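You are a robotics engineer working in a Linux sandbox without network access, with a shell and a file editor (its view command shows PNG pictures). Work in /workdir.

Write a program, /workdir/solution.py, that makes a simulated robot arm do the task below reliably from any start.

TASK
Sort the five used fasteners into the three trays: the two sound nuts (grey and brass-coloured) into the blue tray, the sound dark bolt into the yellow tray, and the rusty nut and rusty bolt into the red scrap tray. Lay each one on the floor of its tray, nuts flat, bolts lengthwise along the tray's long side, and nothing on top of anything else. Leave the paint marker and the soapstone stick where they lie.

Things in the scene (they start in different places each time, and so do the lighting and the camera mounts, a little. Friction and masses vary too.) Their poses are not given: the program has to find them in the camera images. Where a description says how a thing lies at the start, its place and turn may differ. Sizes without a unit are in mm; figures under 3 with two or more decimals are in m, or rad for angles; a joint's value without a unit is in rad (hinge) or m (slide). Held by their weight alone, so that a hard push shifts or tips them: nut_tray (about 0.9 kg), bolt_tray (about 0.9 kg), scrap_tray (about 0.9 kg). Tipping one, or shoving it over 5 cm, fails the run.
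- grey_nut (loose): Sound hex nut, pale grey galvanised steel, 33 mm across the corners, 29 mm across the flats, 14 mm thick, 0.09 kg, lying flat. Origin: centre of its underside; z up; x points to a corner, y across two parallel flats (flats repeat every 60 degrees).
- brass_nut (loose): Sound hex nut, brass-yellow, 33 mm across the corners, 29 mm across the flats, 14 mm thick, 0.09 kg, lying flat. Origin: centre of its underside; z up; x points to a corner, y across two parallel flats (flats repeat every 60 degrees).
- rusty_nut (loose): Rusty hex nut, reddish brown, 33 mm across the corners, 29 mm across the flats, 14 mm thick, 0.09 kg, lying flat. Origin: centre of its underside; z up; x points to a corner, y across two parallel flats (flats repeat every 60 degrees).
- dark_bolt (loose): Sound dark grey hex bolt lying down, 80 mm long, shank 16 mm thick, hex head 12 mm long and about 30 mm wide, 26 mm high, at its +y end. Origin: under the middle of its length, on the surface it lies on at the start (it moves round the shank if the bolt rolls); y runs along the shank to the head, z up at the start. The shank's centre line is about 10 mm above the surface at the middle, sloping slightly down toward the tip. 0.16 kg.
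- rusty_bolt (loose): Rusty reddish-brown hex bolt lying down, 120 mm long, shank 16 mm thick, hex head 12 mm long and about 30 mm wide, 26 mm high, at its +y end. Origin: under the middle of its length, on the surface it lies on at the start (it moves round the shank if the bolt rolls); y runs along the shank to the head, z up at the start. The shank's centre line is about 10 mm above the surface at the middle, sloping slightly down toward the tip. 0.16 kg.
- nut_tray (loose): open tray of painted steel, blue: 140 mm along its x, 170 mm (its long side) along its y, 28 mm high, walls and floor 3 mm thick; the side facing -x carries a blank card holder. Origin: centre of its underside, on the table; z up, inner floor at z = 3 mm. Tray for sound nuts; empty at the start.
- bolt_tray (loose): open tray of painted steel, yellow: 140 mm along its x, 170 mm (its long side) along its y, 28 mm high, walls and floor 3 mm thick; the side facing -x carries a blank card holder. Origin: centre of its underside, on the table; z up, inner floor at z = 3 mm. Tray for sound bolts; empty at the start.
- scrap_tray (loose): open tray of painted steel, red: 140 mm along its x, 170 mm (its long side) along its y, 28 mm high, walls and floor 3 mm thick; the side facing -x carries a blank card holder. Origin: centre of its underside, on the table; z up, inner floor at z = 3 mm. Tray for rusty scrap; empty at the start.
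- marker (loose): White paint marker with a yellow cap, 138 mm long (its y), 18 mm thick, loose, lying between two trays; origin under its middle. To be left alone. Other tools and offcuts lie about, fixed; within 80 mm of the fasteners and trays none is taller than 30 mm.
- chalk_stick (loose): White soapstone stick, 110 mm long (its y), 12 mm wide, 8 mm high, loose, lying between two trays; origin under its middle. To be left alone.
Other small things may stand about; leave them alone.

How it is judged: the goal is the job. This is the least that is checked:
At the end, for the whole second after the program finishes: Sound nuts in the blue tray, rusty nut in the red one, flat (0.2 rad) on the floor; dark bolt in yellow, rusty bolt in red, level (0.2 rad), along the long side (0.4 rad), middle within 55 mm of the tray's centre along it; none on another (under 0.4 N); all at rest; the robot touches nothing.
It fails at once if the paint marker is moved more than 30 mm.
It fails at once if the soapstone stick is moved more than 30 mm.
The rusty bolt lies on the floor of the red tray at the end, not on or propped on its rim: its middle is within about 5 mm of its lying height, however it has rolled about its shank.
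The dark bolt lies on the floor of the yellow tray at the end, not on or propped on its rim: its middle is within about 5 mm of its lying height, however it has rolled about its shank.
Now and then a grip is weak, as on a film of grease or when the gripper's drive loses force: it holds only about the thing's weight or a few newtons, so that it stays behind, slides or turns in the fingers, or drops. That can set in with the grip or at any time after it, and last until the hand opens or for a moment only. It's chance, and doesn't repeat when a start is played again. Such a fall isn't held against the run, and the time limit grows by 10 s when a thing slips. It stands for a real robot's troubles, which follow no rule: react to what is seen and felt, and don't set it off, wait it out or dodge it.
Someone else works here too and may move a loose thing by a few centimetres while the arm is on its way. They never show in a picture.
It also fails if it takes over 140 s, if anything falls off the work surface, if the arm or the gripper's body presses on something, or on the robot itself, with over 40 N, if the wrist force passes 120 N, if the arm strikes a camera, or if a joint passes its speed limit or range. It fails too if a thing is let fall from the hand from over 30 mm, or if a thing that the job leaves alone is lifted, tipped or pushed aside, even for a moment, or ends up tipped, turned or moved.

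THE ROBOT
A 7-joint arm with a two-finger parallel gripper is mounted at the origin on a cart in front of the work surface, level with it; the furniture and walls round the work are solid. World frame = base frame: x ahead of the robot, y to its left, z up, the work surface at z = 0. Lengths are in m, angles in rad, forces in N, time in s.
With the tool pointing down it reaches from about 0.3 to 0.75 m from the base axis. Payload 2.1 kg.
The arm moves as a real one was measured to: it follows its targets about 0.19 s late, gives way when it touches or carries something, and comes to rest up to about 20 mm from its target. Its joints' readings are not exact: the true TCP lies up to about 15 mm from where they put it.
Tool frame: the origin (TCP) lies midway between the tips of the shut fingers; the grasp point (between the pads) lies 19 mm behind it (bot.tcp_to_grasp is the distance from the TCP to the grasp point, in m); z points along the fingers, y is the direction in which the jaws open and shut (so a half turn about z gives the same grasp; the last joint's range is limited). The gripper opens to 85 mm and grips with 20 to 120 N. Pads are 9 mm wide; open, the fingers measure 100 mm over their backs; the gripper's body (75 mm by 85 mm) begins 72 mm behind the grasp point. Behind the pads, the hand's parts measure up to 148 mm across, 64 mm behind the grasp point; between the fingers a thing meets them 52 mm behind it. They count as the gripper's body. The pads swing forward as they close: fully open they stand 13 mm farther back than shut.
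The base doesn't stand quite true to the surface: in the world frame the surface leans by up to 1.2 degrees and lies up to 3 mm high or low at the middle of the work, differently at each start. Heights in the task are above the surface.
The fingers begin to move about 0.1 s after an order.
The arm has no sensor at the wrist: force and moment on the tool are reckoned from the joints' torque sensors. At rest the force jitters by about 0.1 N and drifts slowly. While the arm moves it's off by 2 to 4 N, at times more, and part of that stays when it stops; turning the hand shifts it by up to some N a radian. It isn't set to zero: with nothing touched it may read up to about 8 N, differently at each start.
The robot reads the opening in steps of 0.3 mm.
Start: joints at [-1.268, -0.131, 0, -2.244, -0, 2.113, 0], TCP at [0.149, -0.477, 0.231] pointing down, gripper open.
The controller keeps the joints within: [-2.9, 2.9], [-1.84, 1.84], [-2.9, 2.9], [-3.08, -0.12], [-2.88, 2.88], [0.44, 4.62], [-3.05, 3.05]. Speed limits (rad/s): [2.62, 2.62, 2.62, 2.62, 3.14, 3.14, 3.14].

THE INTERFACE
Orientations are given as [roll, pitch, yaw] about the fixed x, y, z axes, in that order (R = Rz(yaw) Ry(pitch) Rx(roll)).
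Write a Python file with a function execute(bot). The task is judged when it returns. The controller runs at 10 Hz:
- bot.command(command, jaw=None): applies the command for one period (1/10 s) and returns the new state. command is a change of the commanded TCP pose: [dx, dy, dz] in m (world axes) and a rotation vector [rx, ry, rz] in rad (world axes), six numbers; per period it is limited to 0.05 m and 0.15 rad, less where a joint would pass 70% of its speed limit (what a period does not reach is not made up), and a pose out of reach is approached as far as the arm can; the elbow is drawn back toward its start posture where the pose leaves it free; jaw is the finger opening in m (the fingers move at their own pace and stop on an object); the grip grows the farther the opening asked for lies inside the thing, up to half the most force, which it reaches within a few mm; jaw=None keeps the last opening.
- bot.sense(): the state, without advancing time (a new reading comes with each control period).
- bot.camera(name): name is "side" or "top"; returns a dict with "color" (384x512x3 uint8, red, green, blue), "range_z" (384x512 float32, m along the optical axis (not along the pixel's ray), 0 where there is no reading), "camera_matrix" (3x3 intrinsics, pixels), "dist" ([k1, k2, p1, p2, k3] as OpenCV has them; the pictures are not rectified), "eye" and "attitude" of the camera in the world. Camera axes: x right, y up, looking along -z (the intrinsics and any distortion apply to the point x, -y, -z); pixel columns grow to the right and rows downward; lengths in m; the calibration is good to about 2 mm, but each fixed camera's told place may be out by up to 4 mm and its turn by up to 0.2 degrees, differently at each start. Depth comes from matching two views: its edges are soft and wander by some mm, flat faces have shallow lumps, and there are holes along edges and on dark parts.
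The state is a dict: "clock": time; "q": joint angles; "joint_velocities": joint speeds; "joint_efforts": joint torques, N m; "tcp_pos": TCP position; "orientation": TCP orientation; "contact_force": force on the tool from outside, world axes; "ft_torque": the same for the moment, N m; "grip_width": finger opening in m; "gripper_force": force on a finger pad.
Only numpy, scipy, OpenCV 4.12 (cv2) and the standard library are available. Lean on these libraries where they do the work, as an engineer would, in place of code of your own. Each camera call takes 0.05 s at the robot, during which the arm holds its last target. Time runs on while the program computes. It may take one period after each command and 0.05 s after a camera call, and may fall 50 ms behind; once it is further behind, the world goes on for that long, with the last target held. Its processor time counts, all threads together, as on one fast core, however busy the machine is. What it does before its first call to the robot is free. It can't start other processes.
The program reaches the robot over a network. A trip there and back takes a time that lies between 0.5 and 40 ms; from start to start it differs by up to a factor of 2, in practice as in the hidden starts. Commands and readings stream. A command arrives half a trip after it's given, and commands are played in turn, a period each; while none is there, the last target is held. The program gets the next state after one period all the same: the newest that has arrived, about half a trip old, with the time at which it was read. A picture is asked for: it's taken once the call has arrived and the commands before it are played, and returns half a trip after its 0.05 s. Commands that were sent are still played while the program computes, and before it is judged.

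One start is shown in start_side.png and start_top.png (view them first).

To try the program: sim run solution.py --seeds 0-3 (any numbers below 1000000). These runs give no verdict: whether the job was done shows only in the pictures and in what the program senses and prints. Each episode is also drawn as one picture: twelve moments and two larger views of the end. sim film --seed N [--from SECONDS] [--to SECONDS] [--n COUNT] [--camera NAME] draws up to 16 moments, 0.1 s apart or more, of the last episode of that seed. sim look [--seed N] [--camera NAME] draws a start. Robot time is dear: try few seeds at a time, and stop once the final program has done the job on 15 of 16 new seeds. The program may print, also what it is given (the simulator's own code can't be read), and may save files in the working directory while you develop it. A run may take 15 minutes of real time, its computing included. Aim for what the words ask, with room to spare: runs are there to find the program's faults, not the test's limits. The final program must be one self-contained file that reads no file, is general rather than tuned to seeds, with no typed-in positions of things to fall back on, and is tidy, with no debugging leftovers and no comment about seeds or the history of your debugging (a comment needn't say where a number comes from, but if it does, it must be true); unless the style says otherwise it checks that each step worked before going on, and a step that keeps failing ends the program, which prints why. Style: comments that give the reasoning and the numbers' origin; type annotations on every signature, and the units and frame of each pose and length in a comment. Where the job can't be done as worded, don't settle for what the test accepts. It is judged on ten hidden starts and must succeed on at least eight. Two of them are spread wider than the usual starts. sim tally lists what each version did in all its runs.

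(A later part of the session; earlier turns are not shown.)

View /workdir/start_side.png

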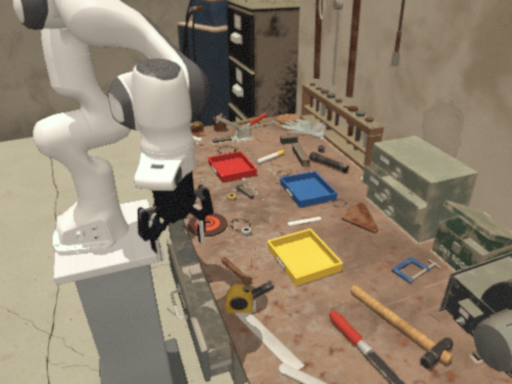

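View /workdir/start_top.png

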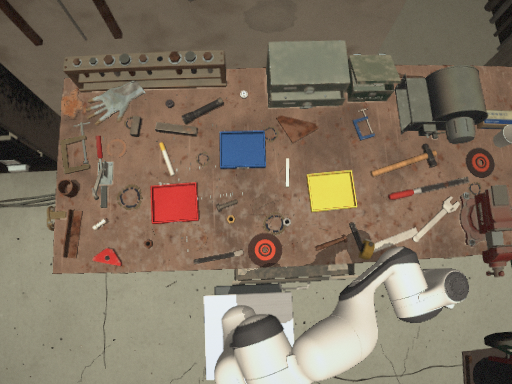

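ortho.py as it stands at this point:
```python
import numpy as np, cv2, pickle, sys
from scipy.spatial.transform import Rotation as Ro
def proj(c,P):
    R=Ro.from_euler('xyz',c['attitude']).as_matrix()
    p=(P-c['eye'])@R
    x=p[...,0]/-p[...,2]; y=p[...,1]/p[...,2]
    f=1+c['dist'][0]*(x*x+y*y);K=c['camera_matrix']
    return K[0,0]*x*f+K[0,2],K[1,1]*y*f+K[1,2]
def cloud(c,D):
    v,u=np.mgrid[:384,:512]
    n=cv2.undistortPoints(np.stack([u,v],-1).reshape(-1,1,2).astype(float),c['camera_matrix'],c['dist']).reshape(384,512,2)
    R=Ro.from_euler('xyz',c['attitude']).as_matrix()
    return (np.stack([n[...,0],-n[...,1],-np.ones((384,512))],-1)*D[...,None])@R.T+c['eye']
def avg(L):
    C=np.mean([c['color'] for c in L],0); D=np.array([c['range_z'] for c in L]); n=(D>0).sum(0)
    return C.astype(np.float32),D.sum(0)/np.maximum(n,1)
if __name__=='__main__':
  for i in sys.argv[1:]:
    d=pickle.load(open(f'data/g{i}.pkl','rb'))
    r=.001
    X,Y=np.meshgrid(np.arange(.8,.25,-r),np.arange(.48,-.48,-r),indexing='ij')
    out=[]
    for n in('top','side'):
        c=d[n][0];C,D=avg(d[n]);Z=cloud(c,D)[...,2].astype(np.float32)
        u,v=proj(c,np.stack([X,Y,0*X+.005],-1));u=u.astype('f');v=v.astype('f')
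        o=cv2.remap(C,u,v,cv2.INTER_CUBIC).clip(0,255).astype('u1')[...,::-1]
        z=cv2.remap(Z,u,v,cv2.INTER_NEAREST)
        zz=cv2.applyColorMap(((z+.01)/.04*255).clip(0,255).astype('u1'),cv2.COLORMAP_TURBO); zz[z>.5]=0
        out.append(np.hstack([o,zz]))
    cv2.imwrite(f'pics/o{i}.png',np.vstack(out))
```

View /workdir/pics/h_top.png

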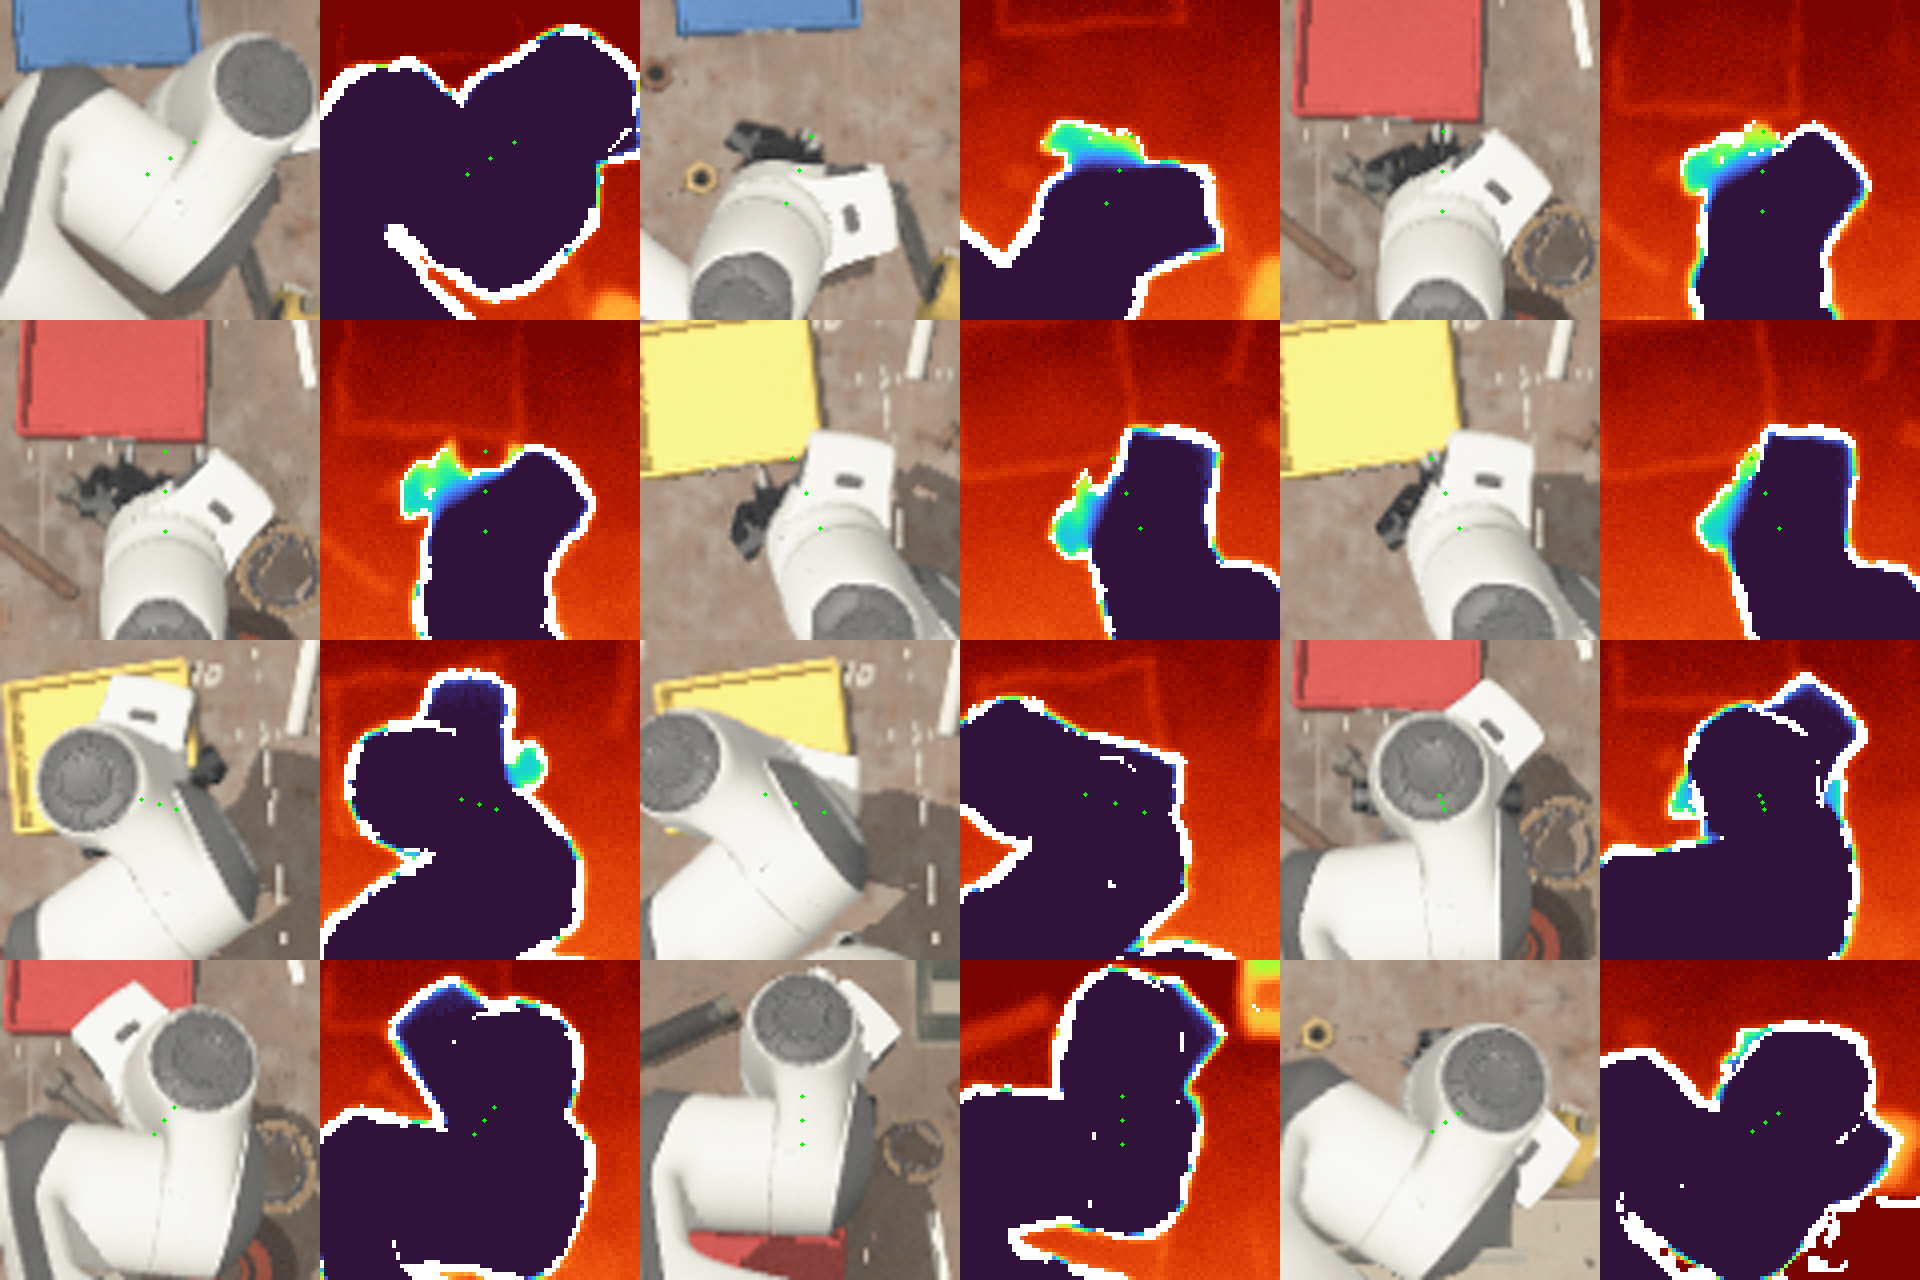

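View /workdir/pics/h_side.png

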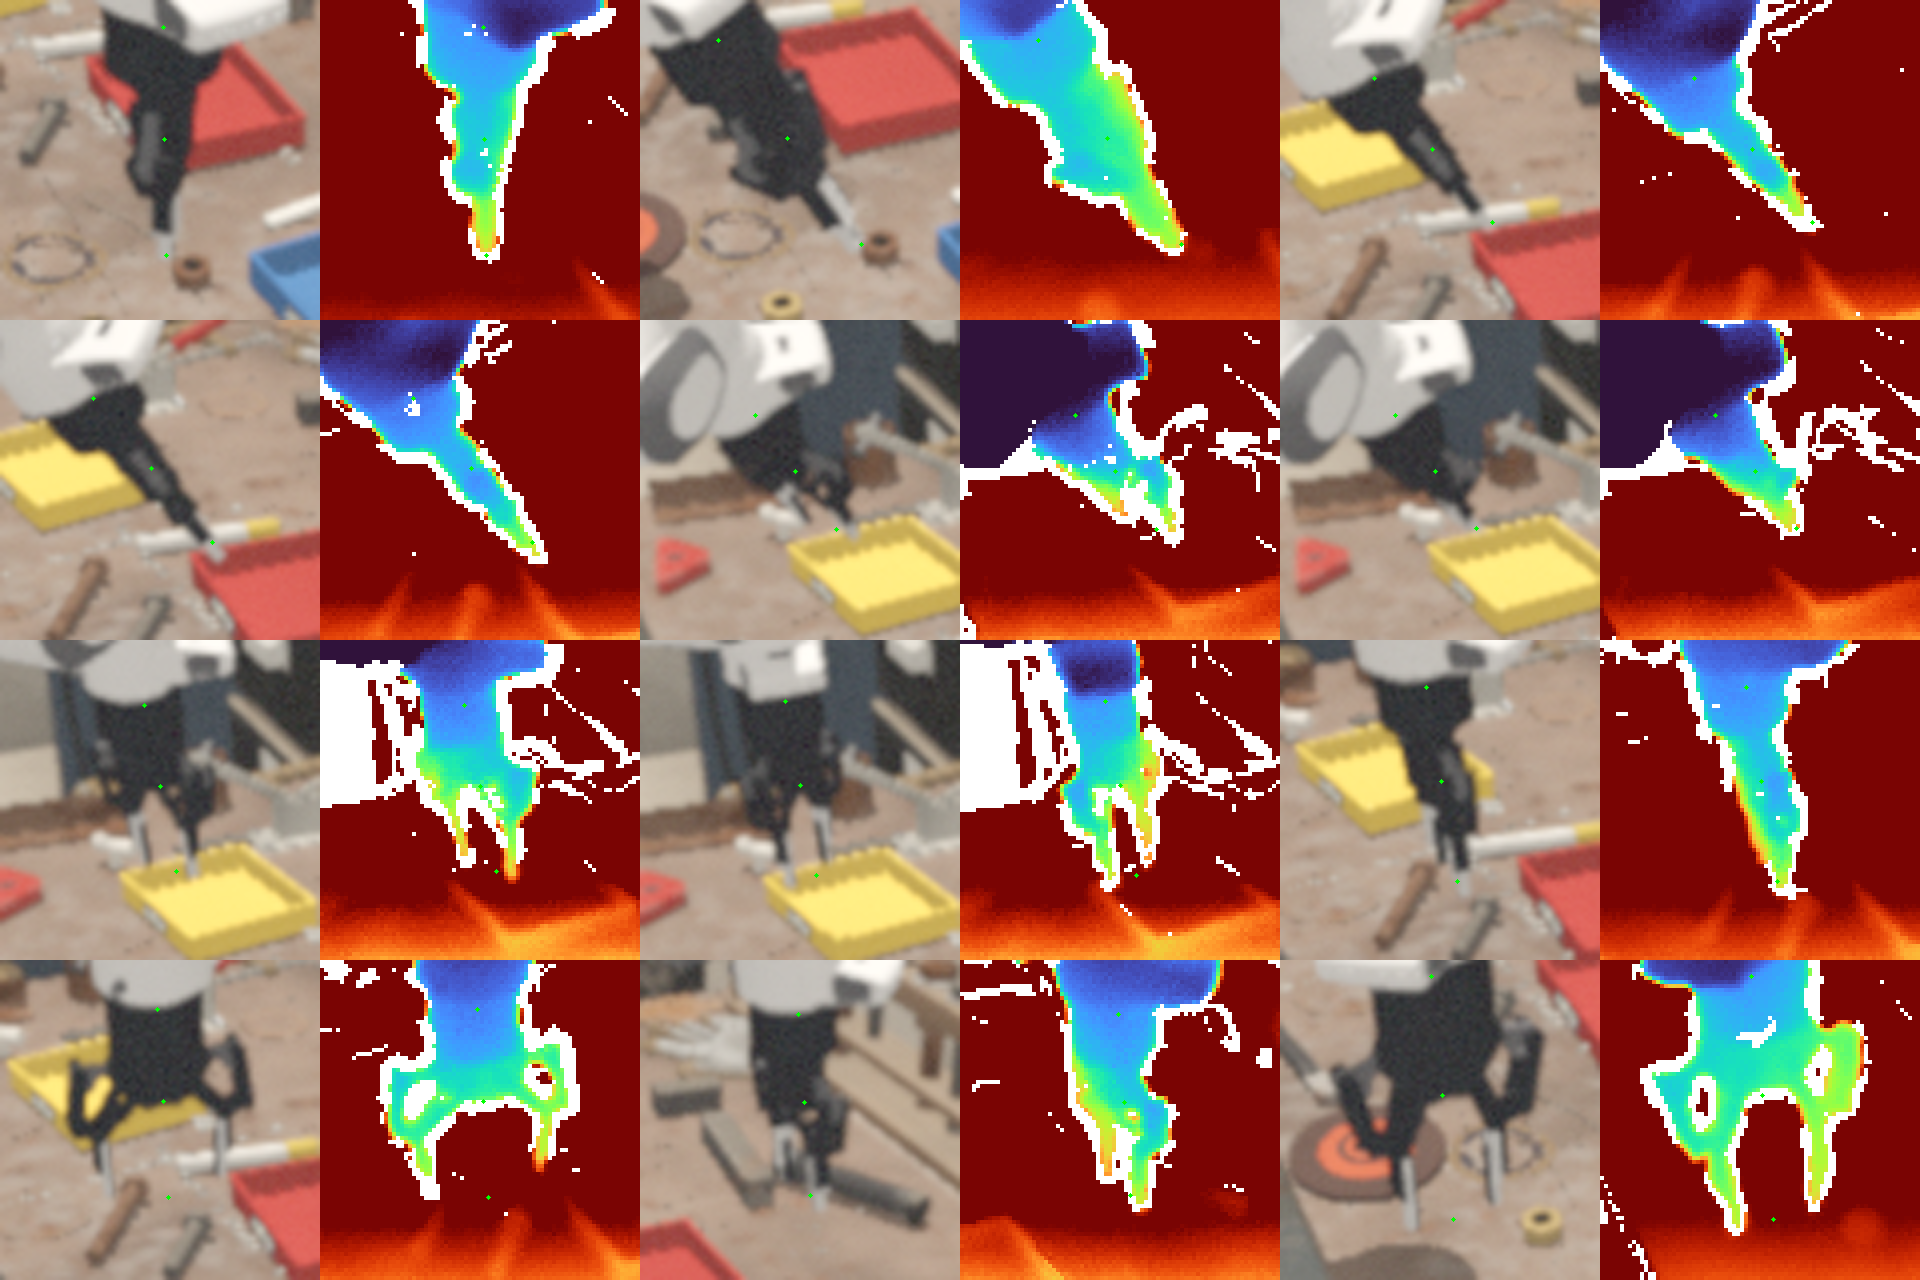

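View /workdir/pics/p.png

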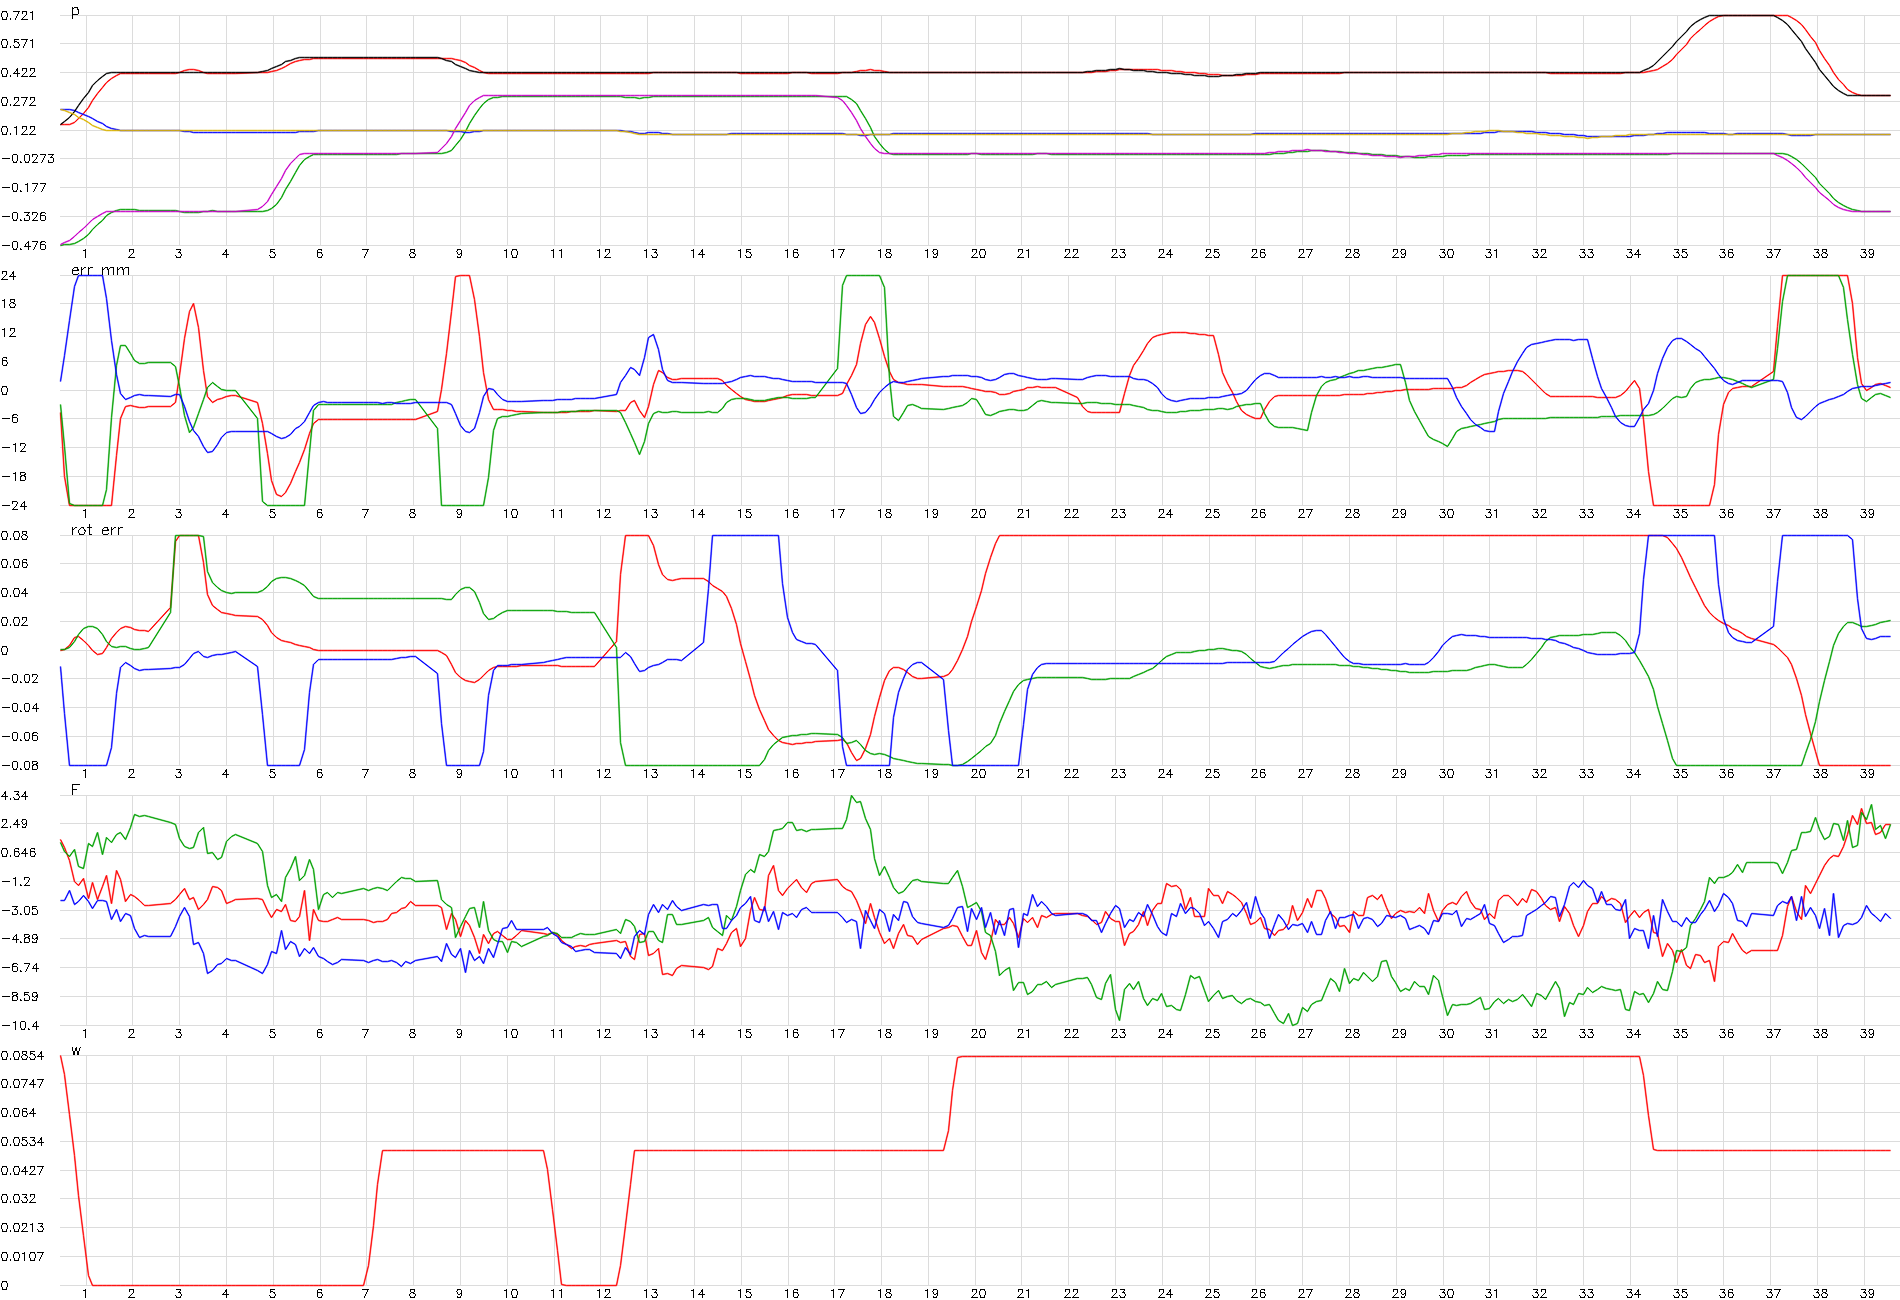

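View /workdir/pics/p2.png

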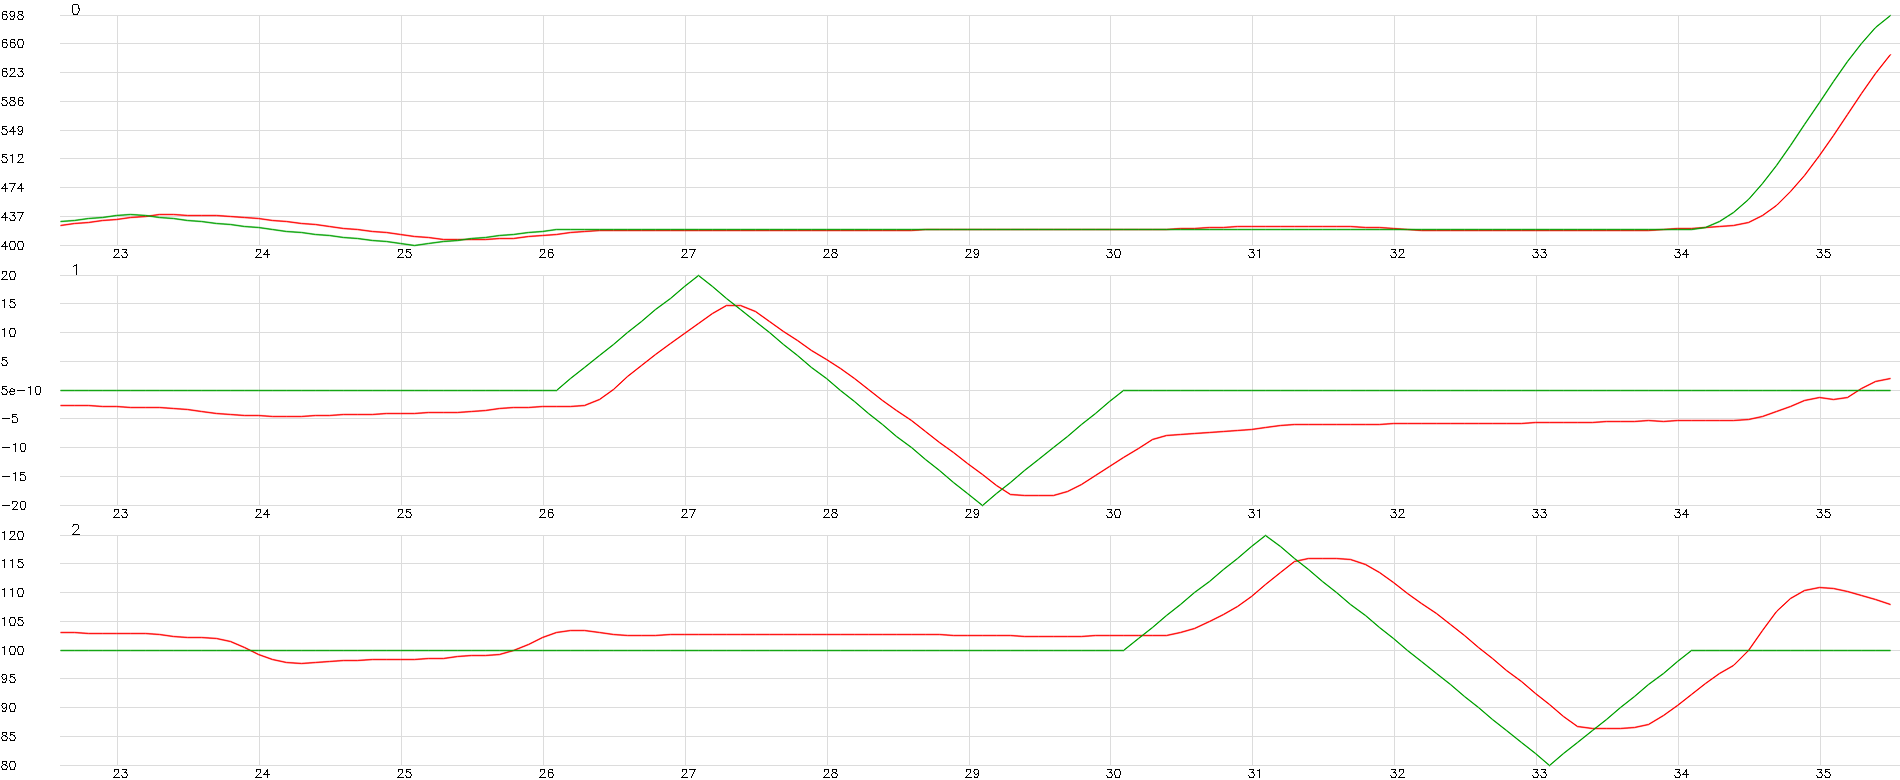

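```bash
cd /workdir; cat > kin.py <<'E'
import numpy as np
from scipy.spatial.transform import Rotation as Ro
DH=[(0,.333,0),(0,0,-np.pi/2),(0,.316,np.pi/2),(.0825,0,np.pi/2),(-.0825,.384,-np.pi/2),(0,0,np.pi/2),(.088,0,np.pi/2)]
def frames(q):
    T=np.eye(4);o=[]
    for (a,d,al),t in zip(DH,q):
        ca,sa,c,s=np.cos(al),np.sin(al),np.cos(t),np.sin(t)
        T=T@np.array([[c,-s,0,a],[s*ca,c*ca,-sa,-sa*d],[s*sa,c*sa,ca,ca*d],[0,0,0,1]]);o.append(T)
    return o
E
python3 - <<'E'
import pickle,numpy as np
from kin import *
from ortho import *
L=pickle.load(open('data/e1_12/log.pkl','rb'))
for l in L[::40]:
    s=l[2];T=frames(s['q'])[-1]
    print((T[:3,:3].T@(s['tcp_pos']-T[:3,3])).round(5),Ro.from_matrix(T[:3,:3].T@Ro.from_euler('xyz',s['orientation']).as_matrix()).as_rotvec().round(4),s['q'].round(2))
d=pickle.load(open('data/g0.pkl','rb'))
x=pickle.load(open('data/e1_12/s0.pkl','rb'));y=pickle.load(open('data/e1_12/s12.pkl','rb'))
for n,sl in(('top',np.s_[120:220,100:200]),('side',np.s_[280:380,300:400])):
  for a,b in((d[n][0],d[n][1]),(d[n][0],d[n][3]),(d[n][0],x[n][0]),(x[n][0],y[n][1])):
    e=(a['range_z']-b['range_z'])[sl];e[abs(e)>.1]=0
    c=(a['color'].astype('f')-b['color'])[sl]
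    print(n,e.std(),cv2.GaussianBlur(e,(0,0),3).std(),c.std(),c.mean())
im=[]
for i in range(12):
    d=pickle.load(open(f'data/g{i}.pkl','rb'));im.append(avg(d['top'])[0])
cv2.imwrite('pics/z.png',np.vstack([cv2.resize(im[i][165:265,130:340,::-1].astype('u1'),None,fx=9,fy=9,interpolation=0) for i in (0,11)]))
E
```

View /workdir/pics/z.png

```text
[-0.      -0.       0.29843] [ 0. -0. -0.] [-1.27 -0.13  0.   -2.25 -0.    2.11 -0.  ]
[-0.      -0.       0.29843] [ 0. -0.  0.] [-0.43 -0.06 -0.05 -2.86 -0.01  3.35 -0.03]
[ 0.      -0.       0.29843] [0. 0. 0.] [ 0.29 -0.06  0.27 -2.84 -0.19  3.36  0.18]
[-0.      -0.       0.29843] [ 0. -0.  0.] [ 0.86  0.05 -0.23 -2.43 -0.06  2.58  0.58]
[-0.      -0.       0.29843] [0. 0. 0.] [ 0.33 -0.21 -0.36 -2.72 -0.15  2.6   0.01]
[ 0.      -0.       0.29843] [0. 0. 0.] [ 0.15 -0.11 -0.2  -2.61  0.1   2.5  -1.62]
[ 0.      -0.       0.29843] [-0.  0. -0.] [ 0.04 -0.16 -0.07 -2.65  0.13  2.5  -1.63]
[0.      0.      0.29843] [0. 0. 0.] [-0.01 -0.16 -0.04 -2.63  0.14  2.46 -1.67]
[ 0.      -0.       0.29843] [0. 0. 0.] [ 0.08  0.58 -0.1  -1.63  0.1   2.32 -0.07]
top 0.005791431 0.001862919 2.077806 -0.007466667
top 0.0058111814 0.0018609302 2.0621312 -0.0039333333
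top 0.0 0.0 0.0 0.0
top 0.005718519 0.0017915088 2.172445 -2.0308
side 0.0031345072 0.0014208758 2.0181375 0.013733333
side 0.0030819247 0.0013296792 2.012439 0.0047333334
side 0.0029089572 0.0013207131 1.9962066 0.0096
side 0.003052503 0.0013139835 2.0190651 1.2632667
```

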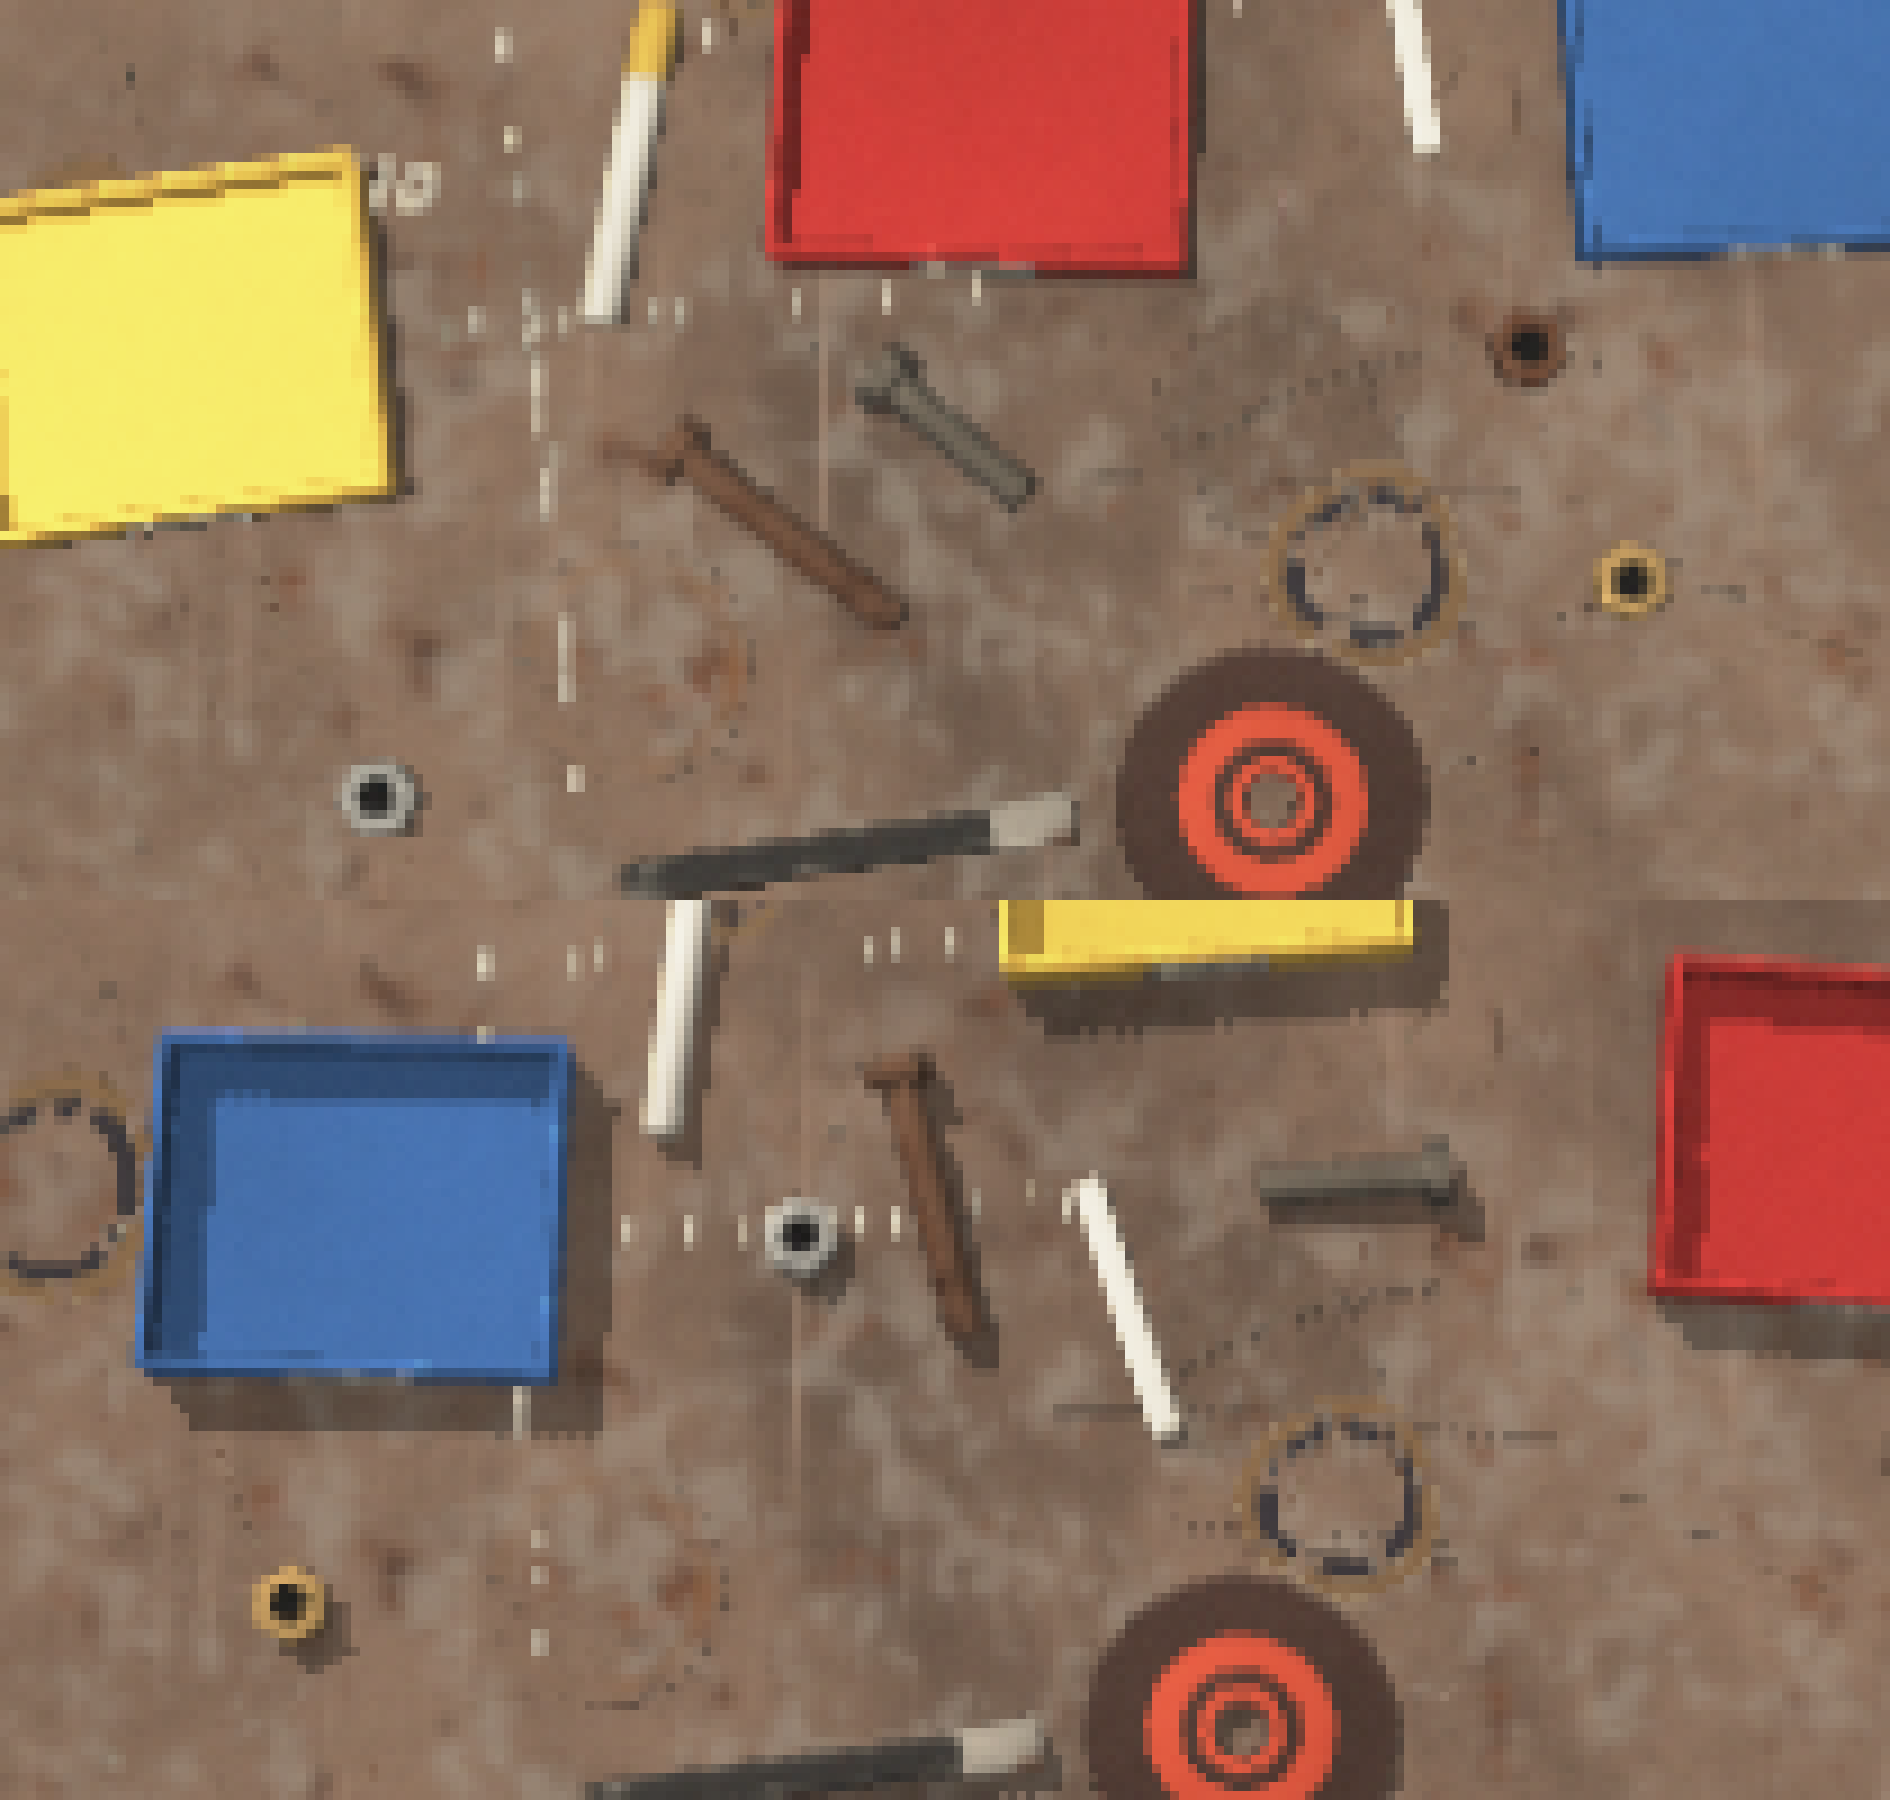

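```bash
cd /workdir; cat > base.py <<'E'
from __future__ import annotations
from dataclasses import dataclass
from typing import Any, Callable, Optional
import cv2
import numpy as np
from scipy.optimize import least_squares
from scipy.spatial.transform import Rotation
Array=np.ndarray
cv2.setNumThreads(1)
TRAY_HALF=np.array([.070,.085]);TRAY_HEIGHT=.028
CELL=.002;MAP_ORIGIN=np.array([.2,-.62]);MAP_SHAPE=(620,340)
MAP_XY=MAP_ORIGIN+CELL*np.stack(np.meshgrid(np.arange(MAP_SHAPE[1]),np.arange(MAP_SHAPE[0])),-1)
def unit(a): return np.stack([np.cos(a),np.sin(a)],-1)
def turn(a): return np.array([[np.cos(a),-np.sin(a)],[np.sin(a),np.cos(a)]])
def wrap(a,period=2*np.pi): return (a+period/2)%period-period/2
class View:
    def __init__(self,shots):
        f=shots[0];self.K=f['camera_matrix'];self.dist=f['dist'];self.eye=f['eye']
        self.R=Rotation.from_euler('xyz',f['attitude']).as_matrix()@np.diag([1,-1,-1])
        self.color=np.mean([s['color'] for s in shots],0,dtype=np.float32)
        D=np.array([s['range_z'] for s in shots]);self.depth=(D.sum(0)/np.maximum((D>0).sum(0),1)).astype('f')
    def project(self,P):
        p=(P-self.eye)@self.R;n=p[...,:2]/p[...,2:]
        n=n*(1+self.dist[0]*(n*n).sum(-1,keepdims=True))
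        return n*self.K[[0,1],[0,1]]+self.K[:2,2]
    def rays(self,px):
        n=cv2.undistortPoints(np.asarray(px,float).reshape(-1,1,2),self.K,self.dist).reshape(np.shape(px))
        return np.concatenate([n,np.ones_like(n[...,:1])],-1)@self.R.T
    def cloud(self):
        return self.eye+self.rays(np.stack(np.meshgrid(np.arange(512),np.arange(384)),-1))*self.depth[...,None]
    def sample(self,img,P):
        return cv2.remap(img,self.project(P).astype('f'),None,cv2.INTER_LINEAR)
def fit_surface(v):
    P=v.cloud();m=(v.depth>0)&(P[...,0]>.3)&(P[...,0]<.75)&(abs(P[...,1])<.5)&(abs(P[...,2])<.03)
    Q=P[m];A=np.c_[Q[:,:2],np.ones(len(Q))];w=np.ones(len(Q),bool)
    for t in(.01,.005,.004,.004):
        k=np.linalg.lstsq(A[w],Q[w,2],rcond=None)[0];w=abs(A@k-Q[:,2])<t
    return k
def lift(k,xy,h):
    xy=np.asarray(xy);return np.concatenate([xy,(xy@k[:2]+k[2]+h)[...,None]],-1)
def paint(c):
    r,g,b=np.moveaxis(c+1,-1,0)
    return {'blue':b>1.3*r,'red':r>2.1*g,'yellow':(g>1.55*b)&(g>.72*r)}
def find_trays(v,k):
    out={}
    for n,m in paint(v.sample(v.color,lift(k,MAP_XY,TRAY_HEIGHT))).items():
        c=max(cv2.findContours(m.astype('u1'),cv2.RETR_EXTERNAL,cv2.CHAIN_APPROX_NONE)[0],key=cv2.contourArea)
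        (cx,cy),(w,h),a=cv2.minAreaRect(c)
        out[n]=(MAP_ORIGIN+CELL*np.array([cx,cy]),wrap(np.radians(a)+(np.pi/2 if w>h else 0),np.pi))
    return out
def down(yaw): return Rotation.from_euler('xyz',[np.pi,0,yaw])
class Arm:
    def __init__(self,bot):
        self.bot=bot;self.s=bot.sense();self.p=self.s['tcp_pos'].copy();self.R=Rotation.from_euler('xyz',self.s['orientation'])
        self.bias=np.zeros(6);self.sent=[(self.p,self.R)]*4;self.log=[]
    def step(self,p,R,jaw=None,learn=0.):
        cp,cR=p+self.bias[:3],Rotation.from_rotvec(self.bias[3:])*R
        lp,lR=self.sent[-1]
        self.s=s=self.bot.command(np.r_[cp-lp,(cR*lR.inv()).as_rotvec()],jaw)
        self.sent=self.sent[1:]+[(cp,cR)];self.p,self.R=p,R
        Rm=Rotation.from_euler('xyz',s['orientation'])
        d=sum(w*np.r_[a-s['tcp_pos'],(b*Rm.inv()).as_rotvec()] for w,(a,b) in zip((.3,.7),self.sent))
        self.bias+=learn*(d-self.bias)
        self.log.append((p,R.as_quat(),s,self.bias.copy()))
    def move(self,p,R,jaw=None,v=.42):
        p0,R0=self.p,self.R;w=(R*R0.inv()).as_rotvec()
        pol=lambda p:np.array([np.hypot(*p[:2]),np.arctan2(p[1],p[0]),p[2]])
        a,b=pol(p0),pol(p);d=b-a
        L=np.linalg.norm(d*[1,max(a[0],b[0]),1])
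        n=int(max(L/v,abs(d[1])/1.3,np.linalg.norm(w)/1.3,np.linalg.norm(w[:2])/.8)*15.7)+2
        for i in range(1,n+1):
            f=.5-.5*np.cos(np.pi*i/n);r,t,z=a+f*d
            self.step(np.r_[r*unit(t),z],Rotation.from_rotvec(f*w)*R0,jaw)
    def hold(self,n,learn=0.):
        for i in range(n):self.step(self.p,self.R,None,learn)
E
cat > exp2.py <<'E'
import sys;sys.path.insert(0,'/workdir')
from base import *
import pickle,os
def execute(bot):
    A=Arm(bot);shots=[]
    def shot(tag):
        s0=bot.sense()
        shots.append({'tag':tag,'s0':s0,'top':[bot.camera('top') for _ in range(2)],'side':[bot.camera('side') for _ in range(1)],'s':bot.sense()})
    shot('start');v=View(shots[0]['top']);k=fit_surface(v);T=find_trays(v,k);print(T)
    for n,(c,a) in sorted(T.items(),key=lambda t:t[1][0][1]):
        f=lift(k,c,0);ray=(v.eye-f)/np.linalg.norm(v.eye-f);p=f+ray*.09
        az=np.arctan2(c[1],c[0]);tan=np.r_[unit(az+np.pi/2),0]
        for side in ((1,-1) if abs(c[1])<.15 else (-np.sign(c[1]),)):
            t=tan*side;t=t-ray*(t@ray);t/=np.linalg.norm(t)
            z=-ray*np.cos(.75)+t*np.sin(.75)
            y=np.cross(z,ray);y/=np.linalg.norm(y)
            if y@np.r_[unit(az),0]*(-side)<0:y=-y
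            R=Rotation.from_matrix(np.c_[np.cross(y,z),y,z])
            A.move(p+z*.01+[0,0,.01],R,0.);A.hold(2);A.hold(6,.5);A.hold(2);shot('tip '+n)
            print(n,A.s['q'].round(2))
    for x,y,yaw in[(.35,.35,0),(.55,.2,.8),(.45,0,-1),(.7,0,0),(.55,-.3,-1.2),(.33,-.2,0)]:
        A.move(np.array([x,y,.1]),down(yaw),.055);A.hold(2);A.hold(6,.5);A.hold(2);shot('cap')
    A.move(np.array([.33,-.2,.04]),A.R,v=.1);A.hold(3);shot('cap')
    d=f'/workdir/data/e2_{len(os.listdir("/workdir/data"))}';os.mkdir(d);print(d)
    pickle.dump(A.log,open(d+'/log.pkl','wb'))
    for i,x in enumerate(shots):pickle.dump(x,open(d+f'/s{i}.pkl','wb'))
E
sim run exp2.py --seeds 1-3
```

```text
seed 1: ran (35.8 s, 0.06 s of it while the program computed)
  peaks (forces smoothed over 0.04 s; joint_speed as a share of its limit): {'wrist_N': 31.56, 'joint_speed': 0.7}
  printed:
    {'blue': (array([0.70710898, 0.03501514]), np.float64(0.13800603134045009)), 'red': (array([ 0.60742627, -0.33702014]), np.float64(-0.11379207968912386)), 'yellow': (array([0.58156482, 0.34674622]), np.float64(-0.059928181903671884))}
    red [-1.    0.55  0.32 -1.88  0.81  2.34  0.64]
    blue [-0.61  0.68  0.47 -1.77  0.71  2.28  0.67]
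    blue [ 0.54  1.   -0.17 -1.39  2.26  3.97  2.47]
    yellow [ 0.68  1.    0.37 -1.17  2.01  4.32  2.56]
    /workdir/data/e2_14
seed 2: ran (35.66 s, 0.07 s of it while the program computed)
  peaks (forces smoothed over 0.04 s; joint_speed as a share of its limit): {'wrist_N': 1.31, 'joint_speed': 0.53}; upsets: ['grey_nut was moved 19 mm at 4.2 s']
  printed:
    {'blue': (array([ 0.54222284, -0.3622666 ]), np.float64(0.08550529752609037)), 'red': (array([0.64862915, 0.04108862]), np.float64(0.11425432955295589)), 'yellow': (array([0.49627011, 0.30458807]), np.float64(0.06114816767665854))}
    blue [-1.08  0.46  0.28 -2.01  0.9   2.3   0.55]
    red [-0.64  0.52  0.47 -1.97  0.81  2.26  0.57]
    red [ 0.4   0.45 -0.1  -1.98 -0.97  2.2  -0.52]
    yellow [ 0.81  0.26 -0.01 -2.23 -1.01  2.26 -0.47]
    /workdir/data/e2_15
seed 3: ran (34.93 s, 0.17 s of it while the program computed)
  peaks (forces smoothed over 0.04 s; joint_speed as a share of its limit): {'wrist_N': 1.29, 'joint_speed': 0.53}; upsets: ['grey_nut was moved 25 mm at 3.8 s']
  printed:
    {'blue': (array([0.55939502, 0.36750549]), np.float64(-0.05258305045917844)), 'red': (array([ 0.44503641, -0.23784662]), np.float64(-0.12219528503470478)), 'yellow': (array([ 0.64376468, -0.01894122]), np.float64(0.07677189349485247))}
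    red [-1.    0.17  0.22 -2.4   0.96  2.25  0.45]
    yellow [-0.63  0.48  0.37 -2.    0.87  2.27  0.53]
    yellow [ 0.34  0.45 -0.11 -1.99 -0.97  2.19 -0.49]
    blue [ 0.86  0.45 -0.07 -1.99 -1.02  2.27 -0.5 ]
    /workdir/data/e2_13
seed 1 drawn, picture: /workdir/pics/film_17_1.png
seed 2 drawn, picture: /workdir/pics/film_17_2.png
seed 3 drawn, picture: /workdir/pics/film_17_3.png
3 run
```

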